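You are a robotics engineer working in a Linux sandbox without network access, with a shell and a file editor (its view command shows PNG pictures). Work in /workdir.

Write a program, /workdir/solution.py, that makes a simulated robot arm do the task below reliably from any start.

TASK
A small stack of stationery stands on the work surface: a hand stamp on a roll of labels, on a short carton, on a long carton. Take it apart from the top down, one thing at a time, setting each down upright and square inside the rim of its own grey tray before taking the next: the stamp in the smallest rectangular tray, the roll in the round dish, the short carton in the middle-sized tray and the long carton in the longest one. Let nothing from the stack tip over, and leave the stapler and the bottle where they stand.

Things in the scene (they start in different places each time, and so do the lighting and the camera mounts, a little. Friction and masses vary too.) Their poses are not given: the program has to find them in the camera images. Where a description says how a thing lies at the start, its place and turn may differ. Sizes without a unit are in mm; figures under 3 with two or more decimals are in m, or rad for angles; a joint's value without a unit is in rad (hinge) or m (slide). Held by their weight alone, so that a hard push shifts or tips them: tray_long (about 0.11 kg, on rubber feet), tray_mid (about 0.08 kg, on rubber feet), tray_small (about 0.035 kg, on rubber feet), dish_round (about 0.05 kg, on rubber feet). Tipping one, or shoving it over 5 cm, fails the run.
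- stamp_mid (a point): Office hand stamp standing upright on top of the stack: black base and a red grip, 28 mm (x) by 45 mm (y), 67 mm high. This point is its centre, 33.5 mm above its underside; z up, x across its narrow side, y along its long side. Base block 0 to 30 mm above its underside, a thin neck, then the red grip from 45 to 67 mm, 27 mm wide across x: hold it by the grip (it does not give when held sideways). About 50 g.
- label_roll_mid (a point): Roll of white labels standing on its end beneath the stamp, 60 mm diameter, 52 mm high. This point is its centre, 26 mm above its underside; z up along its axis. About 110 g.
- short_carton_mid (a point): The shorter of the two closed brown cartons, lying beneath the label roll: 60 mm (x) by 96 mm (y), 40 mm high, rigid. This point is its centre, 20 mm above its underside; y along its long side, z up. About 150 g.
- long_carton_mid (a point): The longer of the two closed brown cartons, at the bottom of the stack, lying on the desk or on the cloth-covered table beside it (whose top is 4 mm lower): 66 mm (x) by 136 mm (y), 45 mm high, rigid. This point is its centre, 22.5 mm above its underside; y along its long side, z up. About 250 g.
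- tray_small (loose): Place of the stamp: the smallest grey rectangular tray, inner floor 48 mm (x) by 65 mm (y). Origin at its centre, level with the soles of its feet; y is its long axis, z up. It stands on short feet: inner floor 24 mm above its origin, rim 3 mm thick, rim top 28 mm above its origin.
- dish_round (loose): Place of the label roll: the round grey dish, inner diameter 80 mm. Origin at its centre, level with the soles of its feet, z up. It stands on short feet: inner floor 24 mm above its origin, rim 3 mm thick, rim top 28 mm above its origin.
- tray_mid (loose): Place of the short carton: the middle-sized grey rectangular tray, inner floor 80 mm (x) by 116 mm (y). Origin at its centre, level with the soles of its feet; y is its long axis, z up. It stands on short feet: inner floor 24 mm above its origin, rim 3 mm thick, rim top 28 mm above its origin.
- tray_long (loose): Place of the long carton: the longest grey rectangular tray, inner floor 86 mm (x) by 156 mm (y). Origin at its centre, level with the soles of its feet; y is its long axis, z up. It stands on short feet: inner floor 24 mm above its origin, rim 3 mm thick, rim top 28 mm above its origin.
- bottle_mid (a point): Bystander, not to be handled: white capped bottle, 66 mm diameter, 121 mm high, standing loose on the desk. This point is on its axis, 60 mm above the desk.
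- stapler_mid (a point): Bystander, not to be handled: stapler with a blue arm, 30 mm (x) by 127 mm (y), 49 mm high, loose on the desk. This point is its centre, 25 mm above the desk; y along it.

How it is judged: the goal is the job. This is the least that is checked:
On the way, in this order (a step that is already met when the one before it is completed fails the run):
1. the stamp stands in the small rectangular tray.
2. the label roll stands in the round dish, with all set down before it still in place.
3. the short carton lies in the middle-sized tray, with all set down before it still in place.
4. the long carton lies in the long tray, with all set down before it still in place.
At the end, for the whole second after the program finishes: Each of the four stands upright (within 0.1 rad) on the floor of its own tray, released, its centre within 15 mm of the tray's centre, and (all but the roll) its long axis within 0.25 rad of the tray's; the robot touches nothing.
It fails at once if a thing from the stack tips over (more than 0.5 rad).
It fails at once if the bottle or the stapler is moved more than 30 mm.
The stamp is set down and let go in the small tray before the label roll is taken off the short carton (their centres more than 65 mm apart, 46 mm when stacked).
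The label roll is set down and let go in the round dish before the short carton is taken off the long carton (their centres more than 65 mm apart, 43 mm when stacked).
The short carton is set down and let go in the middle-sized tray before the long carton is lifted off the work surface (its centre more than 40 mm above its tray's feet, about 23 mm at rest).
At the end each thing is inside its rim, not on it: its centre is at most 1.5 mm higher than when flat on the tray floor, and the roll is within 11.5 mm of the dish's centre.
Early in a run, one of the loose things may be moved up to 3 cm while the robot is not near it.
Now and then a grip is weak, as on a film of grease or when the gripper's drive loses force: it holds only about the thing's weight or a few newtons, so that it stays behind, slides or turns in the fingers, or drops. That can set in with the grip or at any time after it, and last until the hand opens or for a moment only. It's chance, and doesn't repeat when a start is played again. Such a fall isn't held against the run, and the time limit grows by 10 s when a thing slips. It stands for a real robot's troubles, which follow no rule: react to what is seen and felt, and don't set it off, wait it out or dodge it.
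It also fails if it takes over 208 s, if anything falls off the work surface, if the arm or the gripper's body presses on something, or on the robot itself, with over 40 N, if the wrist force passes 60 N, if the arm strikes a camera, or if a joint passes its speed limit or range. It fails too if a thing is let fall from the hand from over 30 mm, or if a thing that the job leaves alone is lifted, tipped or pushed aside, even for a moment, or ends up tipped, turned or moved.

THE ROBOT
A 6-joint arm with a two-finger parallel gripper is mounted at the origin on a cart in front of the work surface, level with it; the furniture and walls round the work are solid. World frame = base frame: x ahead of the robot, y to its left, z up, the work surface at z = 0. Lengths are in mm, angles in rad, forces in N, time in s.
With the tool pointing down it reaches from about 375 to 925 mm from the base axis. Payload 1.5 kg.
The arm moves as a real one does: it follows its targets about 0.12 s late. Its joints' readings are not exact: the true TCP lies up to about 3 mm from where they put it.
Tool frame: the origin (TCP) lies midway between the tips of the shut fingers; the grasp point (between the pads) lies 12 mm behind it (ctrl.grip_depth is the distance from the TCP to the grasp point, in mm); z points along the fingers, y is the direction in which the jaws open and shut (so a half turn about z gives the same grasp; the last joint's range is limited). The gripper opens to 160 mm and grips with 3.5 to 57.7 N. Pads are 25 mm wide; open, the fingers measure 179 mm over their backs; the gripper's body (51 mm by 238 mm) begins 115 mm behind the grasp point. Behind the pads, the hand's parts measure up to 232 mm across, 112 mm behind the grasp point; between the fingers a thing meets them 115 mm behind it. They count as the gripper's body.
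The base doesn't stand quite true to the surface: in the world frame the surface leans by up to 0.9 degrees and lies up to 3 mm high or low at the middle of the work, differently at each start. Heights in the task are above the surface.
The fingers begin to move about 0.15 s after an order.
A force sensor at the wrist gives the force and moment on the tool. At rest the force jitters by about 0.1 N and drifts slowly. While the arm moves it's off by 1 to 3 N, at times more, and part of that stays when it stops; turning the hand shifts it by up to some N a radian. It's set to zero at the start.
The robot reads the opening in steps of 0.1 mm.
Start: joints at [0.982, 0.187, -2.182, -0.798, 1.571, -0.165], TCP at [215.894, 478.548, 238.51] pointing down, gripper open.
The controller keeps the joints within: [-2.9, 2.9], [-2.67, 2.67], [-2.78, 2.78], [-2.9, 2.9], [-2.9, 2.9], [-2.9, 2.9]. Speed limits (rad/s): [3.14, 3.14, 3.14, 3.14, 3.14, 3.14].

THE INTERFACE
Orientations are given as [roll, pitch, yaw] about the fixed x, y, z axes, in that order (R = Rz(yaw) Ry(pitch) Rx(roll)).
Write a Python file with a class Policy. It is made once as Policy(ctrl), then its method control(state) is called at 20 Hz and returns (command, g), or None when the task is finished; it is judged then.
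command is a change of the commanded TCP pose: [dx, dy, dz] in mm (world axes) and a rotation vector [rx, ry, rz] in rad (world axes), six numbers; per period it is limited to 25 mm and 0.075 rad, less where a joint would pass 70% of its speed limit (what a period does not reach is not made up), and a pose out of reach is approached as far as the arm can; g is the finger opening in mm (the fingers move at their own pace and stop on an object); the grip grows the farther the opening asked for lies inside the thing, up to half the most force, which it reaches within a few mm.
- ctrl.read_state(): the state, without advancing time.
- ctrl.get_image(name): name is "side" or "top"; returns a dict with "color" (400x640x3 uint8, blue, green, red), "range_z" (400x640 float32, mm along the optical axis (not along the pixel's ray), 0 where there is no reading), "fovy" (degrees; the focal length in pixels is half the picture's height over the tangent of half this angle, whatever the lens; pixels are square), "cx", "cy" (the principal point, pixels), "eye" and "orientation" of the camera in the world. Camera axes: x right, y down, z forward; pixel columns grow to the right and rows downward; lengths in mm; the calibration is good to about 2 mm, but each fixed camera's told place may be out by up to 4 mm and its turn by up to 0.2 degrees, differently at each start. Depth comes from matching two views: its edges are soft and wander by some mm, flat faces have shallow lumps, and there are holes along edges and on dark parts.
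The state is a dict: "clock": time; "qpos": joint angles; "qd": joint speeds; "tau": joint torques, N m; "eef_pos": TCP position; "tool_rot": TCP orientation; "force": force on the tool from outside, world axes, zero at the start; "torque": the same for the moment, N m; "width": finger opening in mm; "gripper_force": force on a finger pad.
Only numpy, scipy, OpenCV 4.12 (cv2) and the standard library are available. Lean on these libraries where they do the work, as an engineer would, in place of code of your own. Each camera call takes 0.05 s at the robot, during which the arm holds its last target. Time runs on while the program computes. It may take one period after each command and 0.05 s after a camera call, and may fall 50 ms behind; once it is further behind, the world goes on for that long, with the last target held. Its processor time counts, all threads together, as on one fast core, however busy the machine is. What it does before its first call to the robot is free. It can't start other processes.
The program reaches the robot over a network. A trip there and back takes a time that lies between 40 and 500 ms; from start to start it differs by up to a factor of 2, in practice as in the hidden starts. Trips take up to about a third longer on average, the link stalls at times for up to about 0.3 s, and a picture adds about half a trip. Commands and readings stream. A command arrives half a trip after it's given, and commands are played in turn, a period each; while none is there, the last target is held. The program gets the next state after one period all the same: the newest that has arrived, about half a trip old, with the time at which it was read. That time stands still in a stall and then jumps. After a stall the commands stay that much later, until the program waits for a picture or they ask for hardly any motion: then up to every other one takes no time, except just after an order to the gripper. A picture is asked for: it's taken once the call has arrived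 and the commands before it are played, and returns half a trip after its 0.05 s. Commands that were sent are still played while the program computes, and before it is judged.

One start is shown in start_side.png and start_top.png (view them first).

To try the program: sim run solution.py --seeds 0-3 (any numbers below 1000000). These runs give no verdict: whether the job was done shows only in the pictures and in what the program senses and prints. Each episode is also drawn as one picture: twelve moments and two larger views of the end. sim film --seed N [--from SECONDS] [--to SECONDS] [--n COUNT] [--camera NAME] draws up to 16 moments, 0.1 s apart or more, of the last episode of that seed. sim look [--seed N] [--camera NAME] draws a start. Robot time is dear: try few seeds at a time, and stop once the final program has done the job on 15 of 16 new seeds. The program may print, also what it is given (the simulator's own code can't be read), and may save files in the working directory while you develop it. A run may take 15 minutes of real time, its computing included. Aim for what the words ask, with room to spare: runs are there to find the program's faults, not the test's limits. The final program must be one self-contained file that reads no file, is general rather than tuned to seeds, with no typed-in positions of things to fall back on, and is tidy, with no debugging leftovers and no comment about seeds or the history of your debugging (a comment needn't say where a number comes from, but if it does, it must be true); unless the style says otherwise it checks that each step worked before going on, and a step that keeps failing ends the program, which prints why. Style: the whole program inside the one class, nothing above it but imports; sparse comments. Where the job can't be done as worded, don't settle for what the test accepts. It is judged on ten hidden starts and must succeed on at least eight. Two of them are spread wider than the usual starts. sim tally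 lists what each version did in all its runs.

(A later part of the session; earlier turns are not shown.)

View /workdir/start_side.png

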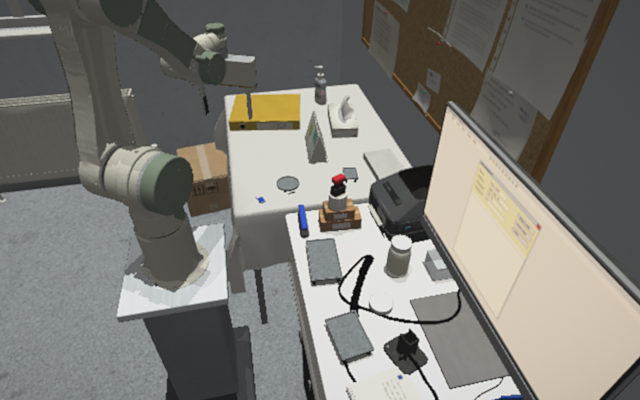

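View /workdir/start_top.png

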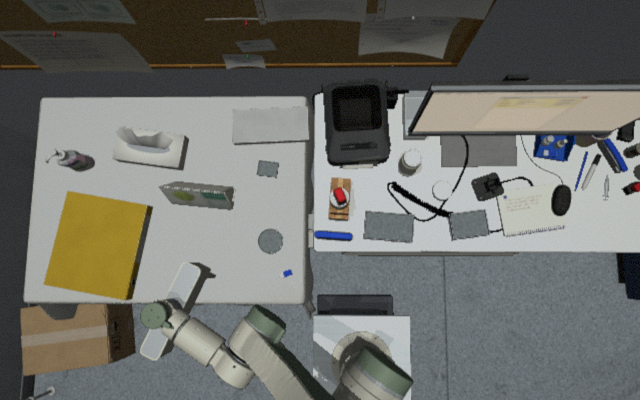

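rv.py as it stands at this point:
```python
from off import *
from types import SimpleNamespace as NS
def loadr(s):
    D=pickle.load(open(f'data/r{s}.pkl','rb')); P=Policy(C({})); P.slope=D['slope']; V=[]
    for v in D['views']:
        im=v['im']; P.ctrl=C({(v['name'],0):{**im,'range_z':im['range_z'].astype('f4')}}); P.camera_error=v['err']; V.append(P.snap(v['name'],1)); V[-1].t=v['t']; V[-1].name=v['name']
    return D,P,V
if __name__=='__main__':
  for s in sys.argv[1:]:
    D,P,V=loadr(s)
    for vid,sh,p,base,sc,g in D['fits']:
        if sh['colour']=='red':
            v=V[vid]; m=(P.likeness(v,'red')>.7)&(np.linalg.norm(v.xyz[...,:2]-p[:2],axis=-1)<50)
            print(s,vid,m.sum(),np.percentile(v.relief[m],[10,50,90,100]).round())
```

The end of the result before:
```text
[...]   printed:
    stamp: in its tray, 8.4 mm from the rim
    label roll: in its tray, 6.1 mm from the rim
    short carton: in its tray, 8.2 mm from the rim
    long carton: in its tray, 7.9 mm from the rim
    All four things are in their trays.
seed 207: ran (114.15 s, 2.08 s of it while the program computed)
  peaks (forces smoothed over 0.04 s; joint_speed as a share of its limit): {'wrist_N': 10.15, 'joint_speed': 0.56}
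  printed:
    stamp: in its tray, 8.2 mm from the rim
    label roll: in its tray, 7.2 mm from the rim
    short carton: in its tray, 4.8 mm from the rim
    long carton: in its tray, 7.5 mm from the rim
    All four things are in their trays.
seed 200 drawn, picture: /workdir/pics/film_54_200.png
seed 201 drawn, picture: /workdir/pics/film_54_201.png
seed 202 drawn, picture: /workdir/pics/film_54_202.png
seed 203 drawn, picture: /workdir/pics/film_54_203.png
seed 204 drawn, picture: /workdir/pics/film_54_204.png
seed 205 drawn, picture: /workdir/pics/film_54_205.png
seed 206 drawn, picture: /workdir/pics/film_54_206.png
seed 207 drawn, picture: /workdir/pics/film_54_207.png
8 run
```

```bash
cd /workdir; cat > mont.py <<'E'
import cv2,sys,glob,numpy as np
o=[]
for s in sys.argv[1:]:
    im=cv2.imread(sorted(glob.glob(f'pics/film_*_{s}.png'))[-1])
    a=cv2.resize(im[55:215,90:250],(400,400),interpolation=cv2.INTER_CUBIC); b=cv2.resize(im[675+110:675+430,600+180:600+500],(400,400),interpolation=cv2.INTER_CUBIC)
    c=cv2.resize(im[675+110:675+340,130:500],(644,400),interpolation=cv2.INTER_CUBIC); cv2.putText(a,s,(5,25),0,.9,(0,255,255),2)
    o.append(np.hstack([a,b,c]))
cv2.imwrite('pics/mont.png',cv2.resize(np.hstack([np.vstack(o[:4]),np.vstack(o[4:])]),None,fx=.8,fy=.8,interpolation=cv2.INTER_AREA))
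E
python3 mont.py 200 201 202 203 204 205 206 207; sim film --seed 205 --from 14 --to 22 --n 16 --camera side
```

View /workdir/pics/mont.png

```text
picture: /workdir/pics/part_1_205.png
```

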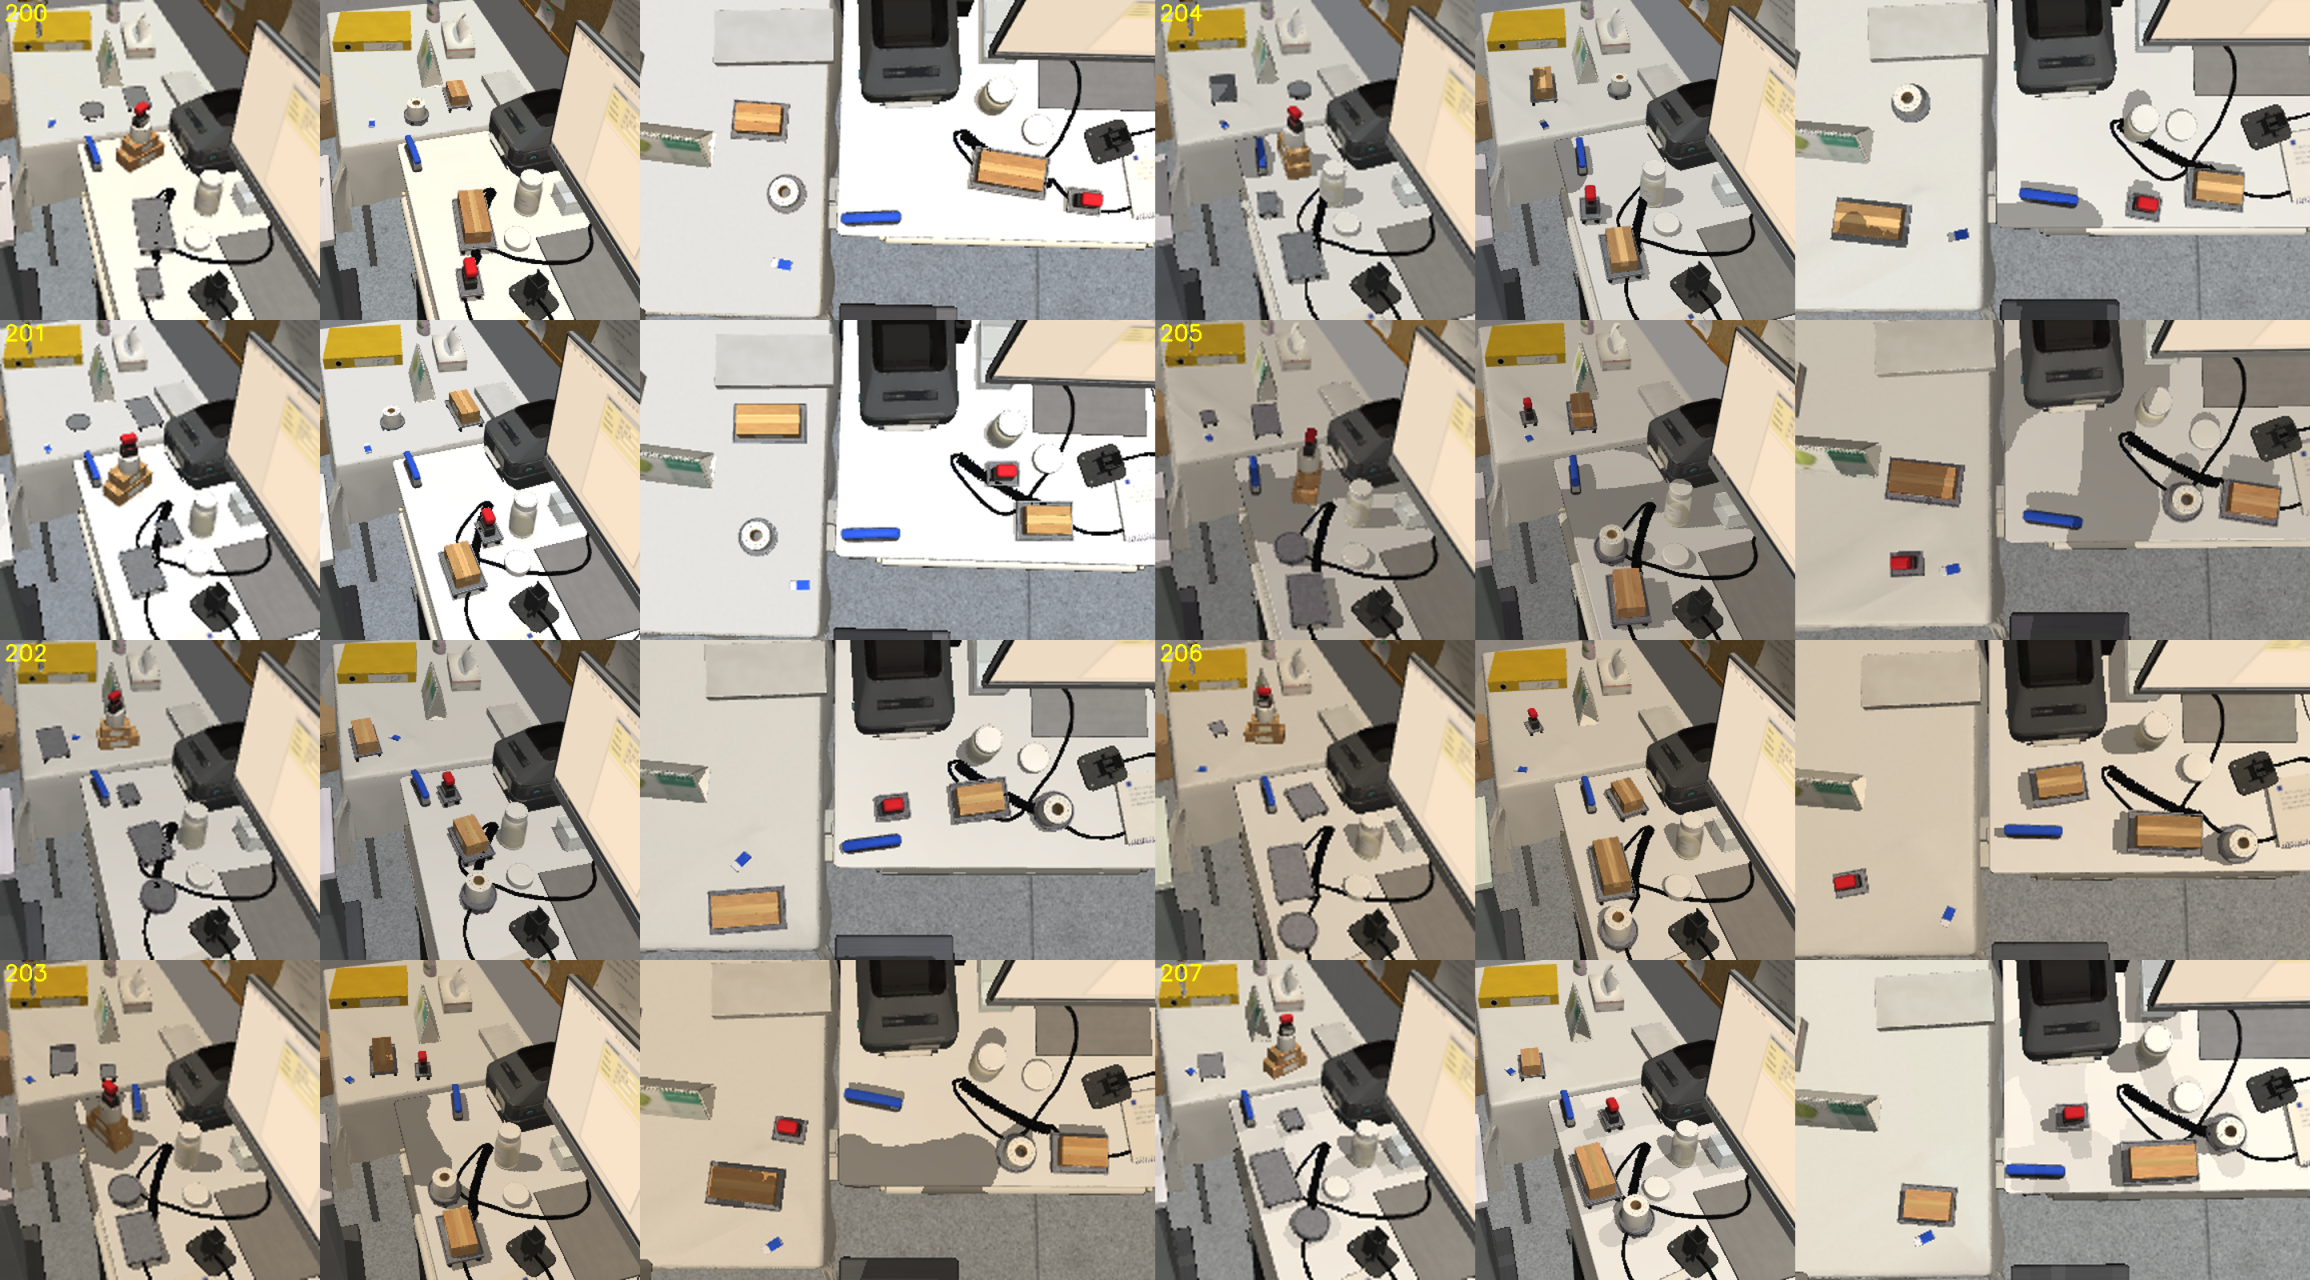

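View /workdir/pics/part_1_205.png

```bash
cd /workdir; python3 - <<'E'
from rv import *
for s in (5,6,7,8,9,10,100,101,102,103):
    D,P,V=loadr(s); G=[f for f in D['fits'] if f[1]['colour']=='green']; vid,sh,p,base,sc,g=G[0]
    print(s,'cal %.2f min %.2f'%(sc,min(f[4] for f in G)),'off-cap',[round(float(P.fit(V[vid],P.WRIST_CAP,g+d,base,16,0,0)[1]),2) for d in ([90,0,0],[0,90,0],[0,-90,0],[35,0,0])])
E
```

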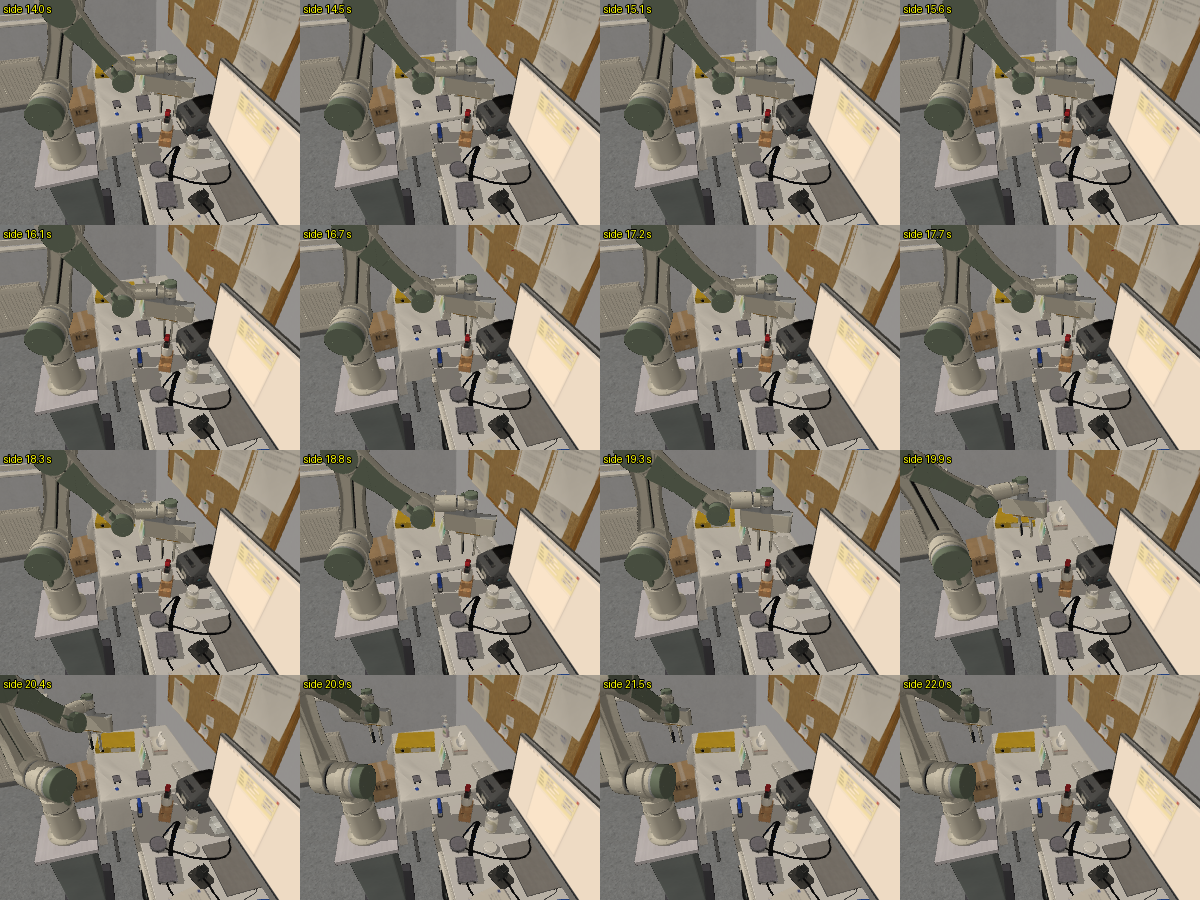

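```text
5 cal 0.52 min 0.43 off-cap [0.05, 0.04, 0.03, 0.07]
6 cal 0.49 min 0.41 off-cap [0.02, 0.05, 0.02, 0.08]
7 cal 0.59 min 0.47 off-cap [0.03, 0.03, 0.06, 0.08]
8 cal 0.45 min 0.39 off-cap [0.06, 0.05, 0.07, 0.08]
9 cal 0.55 min 0.51 off-cap [0.03, 0.11, 0.06, 0.09]
10 cal 0.52 min 0.44 off-cap [0.04, 0.04, 0.08, 0.08]
100 cal 0.40 min 0.35 off-cap [0.06, 0.04, 0.06, 0.04]
101 cal 0.55 min 0.47 off-cap [0.06, 0.03, 0.05, 0.06]
102 cal 0.49 min 0.39 off-cap [0.03, 0.06, 0.03, 0.08]
103 cal 0.57 min 0.50 off-cap [0.08, 0.05, 0.03, 0.06]
```

```bash
cd /workdir; sim run solution.py --seeds 208-215 | tee f2.txt | grep -v drawn; python3 mont.py 208 209 210 211 212 213 214 215; sim tally
```

View /workdir/pics/mont.png

```text
seed 208: ran (113.44 s, 2.12 s of it while the program computed)
  peaks (forces smoothed over 0.04 s; joint_speed as a share of its limit): {'wrist_N': 9.04, 'joint_speed': 0.47}
  printed:
    stamp: in its tray, 9.2 mm from the rim
    label roll: in its tray, 9.4 mm from the rim
    short carton: in its tray, 8.7 mm from the rim
    long carton: in its tray, 8.5 mm from the rim
    All four things are in their trays.
seed 209: ran (119.33 s, 2.11 s of it while the program computed)
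  peaks (forces smoothed over 0.04 s; joint_speed as a share of its limit): {'wrist_N': 10.49, 'joint_speed': 0.57}
  printed:
    stamp: in its tray, 9.2 mm from the rim
    label roll: in its tray, 7.7 mm from the rim
    short carton: in its tray, 5.5 mm from the rim
    long carton: in its tray, 6.7 mm from the rim
    All four things are in their trays.
seed 210: ran (118.68 s, 1.88 s of it while the program computed)
  peaks (forces smoothed over 0.04 s; joint_speed as a share of its limit): {'wrist_N': 11.85, 'joint_speed': 0.58}
  printed:
    stamp: in its tray, 8.7 mm from the rim
    label roll: in its tray, 6.7 mm from the rim
    short carton: in its tray, 9.3 mm from the rim
    long carton: in its tray, 5.9 mm from the rim
    All four things are in their trays.
seed 211: ran (109.07 s, 1.97 s of it while the program computed)
  peaks (forces smoothed over 0.04 s; joint_speed as a share of its limit): {'wrist_N': 9.99, 'joint_speed': 0.49}
  printed:
    stamp: in its tray, 9.1 mm from the rim
    label roll: in its tray, 9.2 mm from the rim
    short carton: in its tray, 7.9 mm from the rim
    long carton: in its tray, 7.6 mm from the rim
    All four things are in their trays.
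seed 212: ran (115.5 s, 1.86 s of it while the program computed)
  peaks (forces smoothed over 0.04 s; joint_speed as a share of its limit): {'wrist_N': 9.45, 'joint_speed': 0.63}
  printed:
    stamp: in its tray, 9.6 mm from the rim
    label roll: in its tray, 9.3 mm from the rim
    short carton: in its tray, 5.5 mm from the rim
    long carton: in its tray, 7.8 mm from the rim
    All four things are in their trays.
seed 213: ran (108.31 s, 2.09 s of it while the program computed)
  peaks (forces smoothed over 0.04 s; joint_speed as a share of its limit): {'wrist_N': 9.21, 'joint_speed': 0.63}
  printed:
    stamp: in its tray, 10.4 mm from the rim
    label roll: in its tray, 6.2 mm from the rim
    short carton: in its tray, 8.5 mm from the rim
    long carton: in its tray, 7.5 mm from the rim
    All four things are in their trays.
seed 214: ran (115.49 s, 2.02 s of it while the program computed)
  peaks (forces smoothed over 0.04 s; joint_speed as a share of its limit): {'wrist_N': 13.96, 'joint_speed': 0.61}
  printed:
    stamp: in its tray, 9.4 mm from the rim
    label roll: in its tray, 8.5 mm from the rim
    short carton: in its tray, 7.4 mm from the rim
    long carton: in its tray, 8.6 mm from the rim
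    All four things are in their trays.
seed 215: ran (115.04 s, 1.86 s of it while the program computed)
  peaks (forces smoothed over 0.04 s; joint_speed as a share of its limit): {'wrist_N': 10.67, 'joint_speed': 0.48}
  printed:
    stamp: in its tray, 9.2 mm from the rim
    label roll: in its tray, 9.5 mm from the rim
    short carton: in its tray, 8.0 mm from the rim
    long carton: in its tray, 9.1 mm from the rim
    All four things are in their trays.
8 run
version 1, cap.py: 4 runs, on seeds 0-3; peak wrist force 0 N, highest fall 0 mm, largest shift of a thing to be left alone 0 mm
version 2, cap.py: 20 runs, on seeds 4-23; peak wrist force 0 N, highest fall 0 mm, largest shift of a thing to be left alone 0 mm
version 3, probe.py: 1 runs, on seeds 1; peak wrist force 3 N, highest fall 0 mm, largest shift of a thing to be left alone 0 mm
version 4, probe.py: 1 runs, on seeds 1; peak wrist force 29 N, highest fall 0 mm, largest shift of a thing to be left alone 0 mm
version 5, dev.py: 2 runs, on seeds 0-1; peak wrist force 11 N, highest fall 7 mm, largest shift of a thing to be left alone 0 mm
version 6, dev.py: 4 runs, on seeds 0-3; peak wrist force 28 N, highest fall 0 mm, largest shift of a thing to be left alone 0 mm
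version 7, dev.py: 4 runs, on seeds 2-5; peak wrist force 10 N, highest fall 0 mm, largest shift of a thing to be left alone 0 mm
version 8, dev.py: 4 runs, on seeds 5-8; peak wrist force 11 N, highest fall 0 mm, largest shift of a thing to be left alone 0 mm
version 9, dev.py: 2 runs, on seeds 9-10; peak wrist force 7 N, highest fall 110 mm, largest shift of a thing to be left alone 6 mm
version 10, dev.py: 4 runs, on seeds 100-103; peak wrist force 16 N, highest fall 0 mm, largest shift of a thing to be left alone 0 mm
version 11, solution.py as it stands: 16 runs, on seeds 200-215; peak wrist force 14 N, highest fall 0 mm, largest shift of a thing to be left alone 0 mm
```

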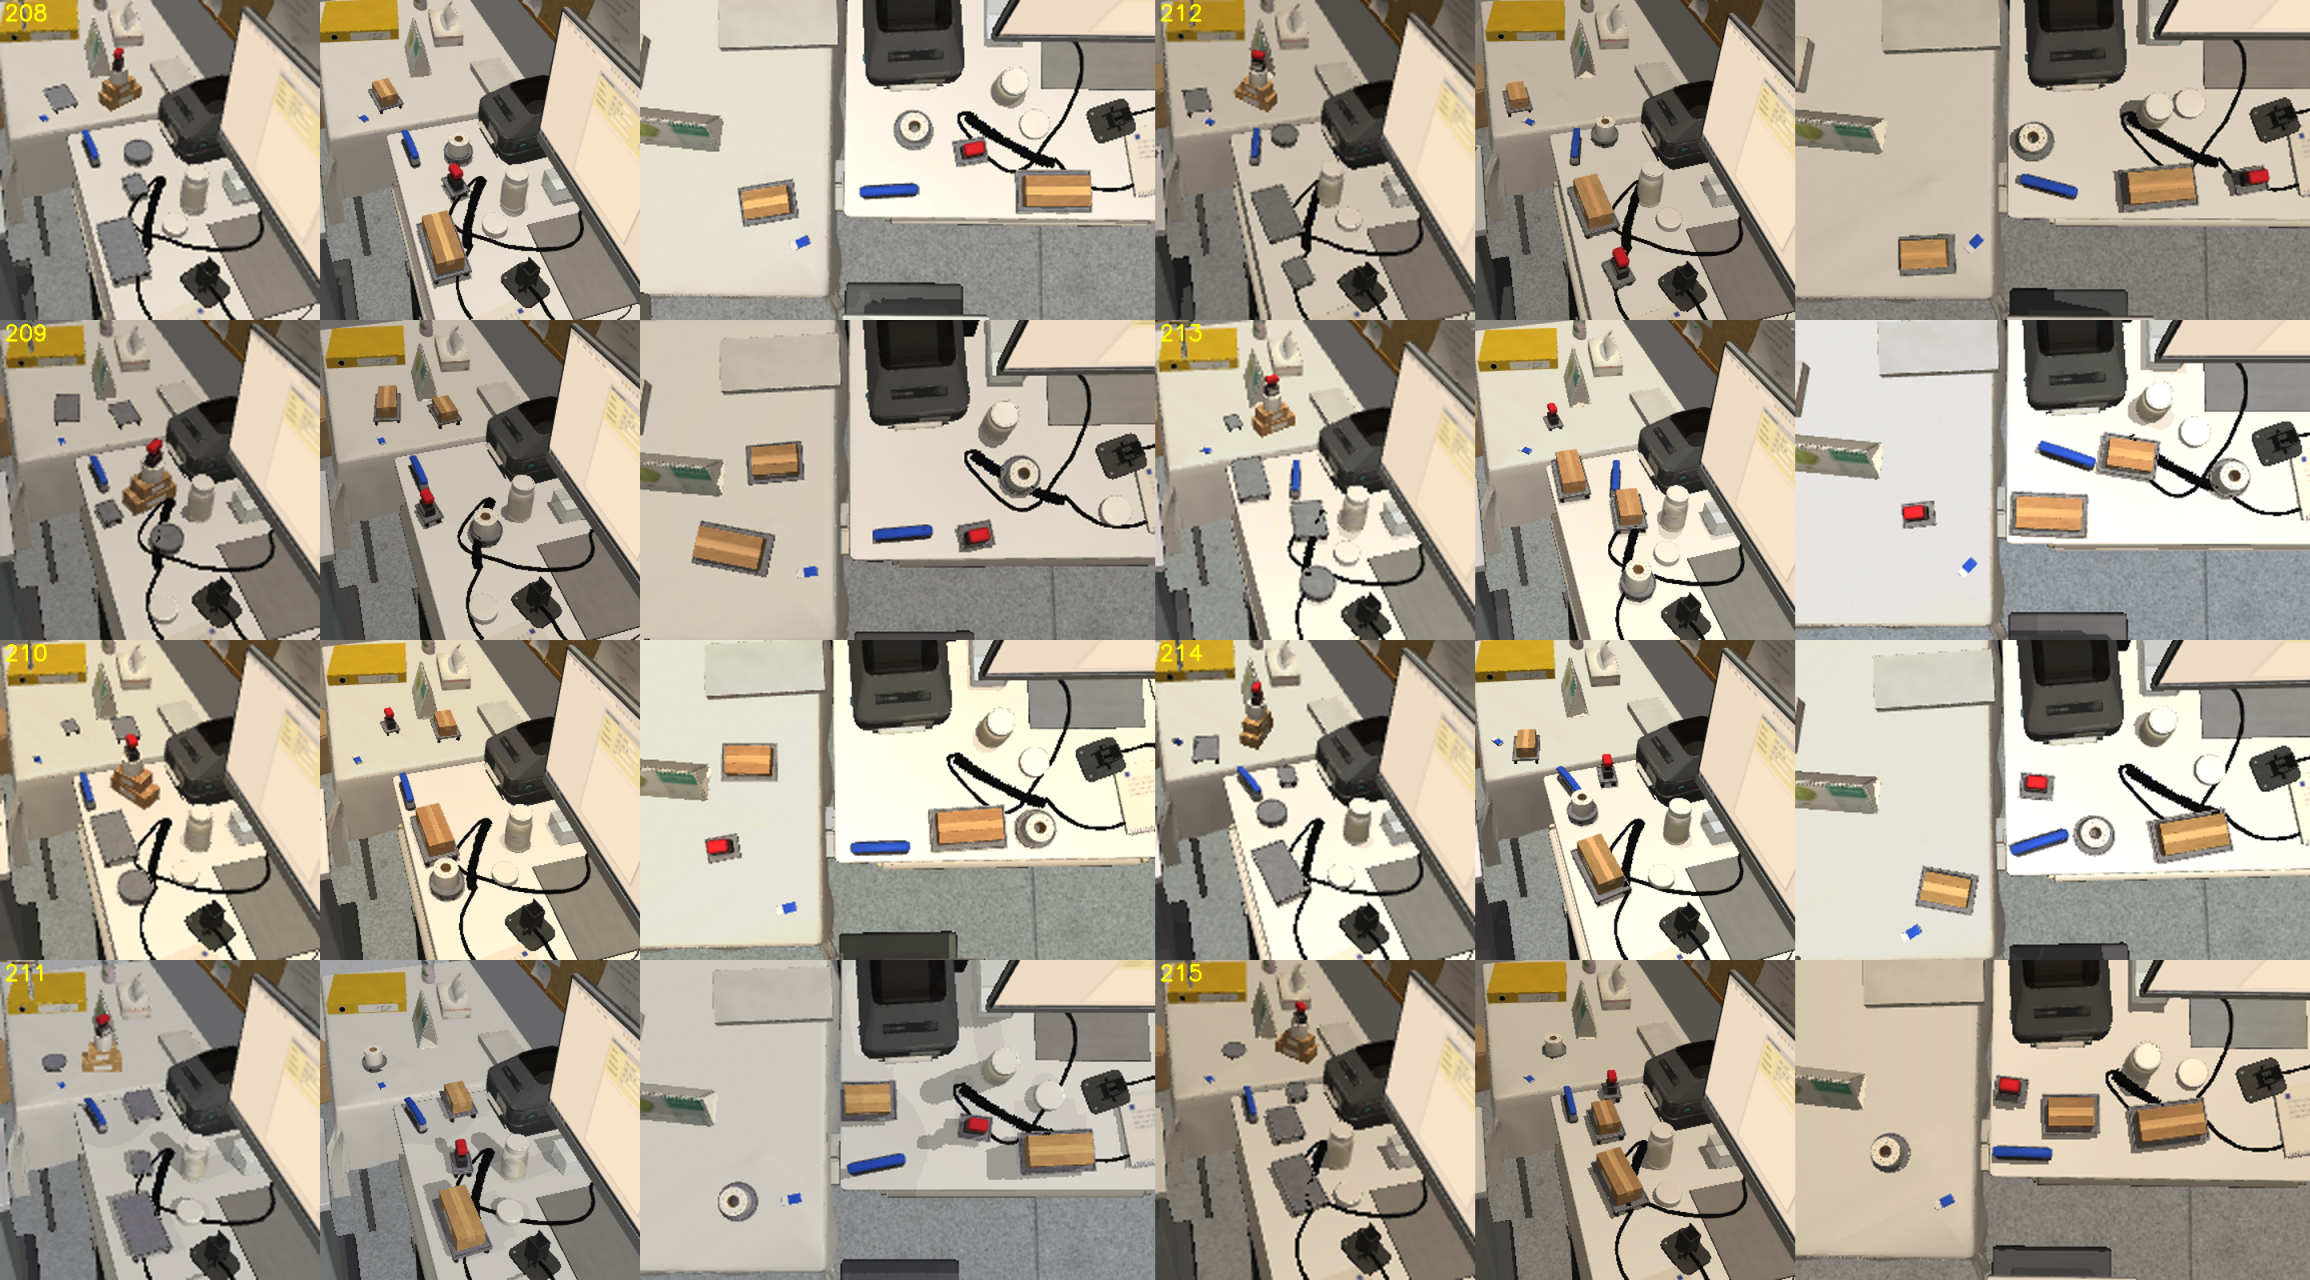

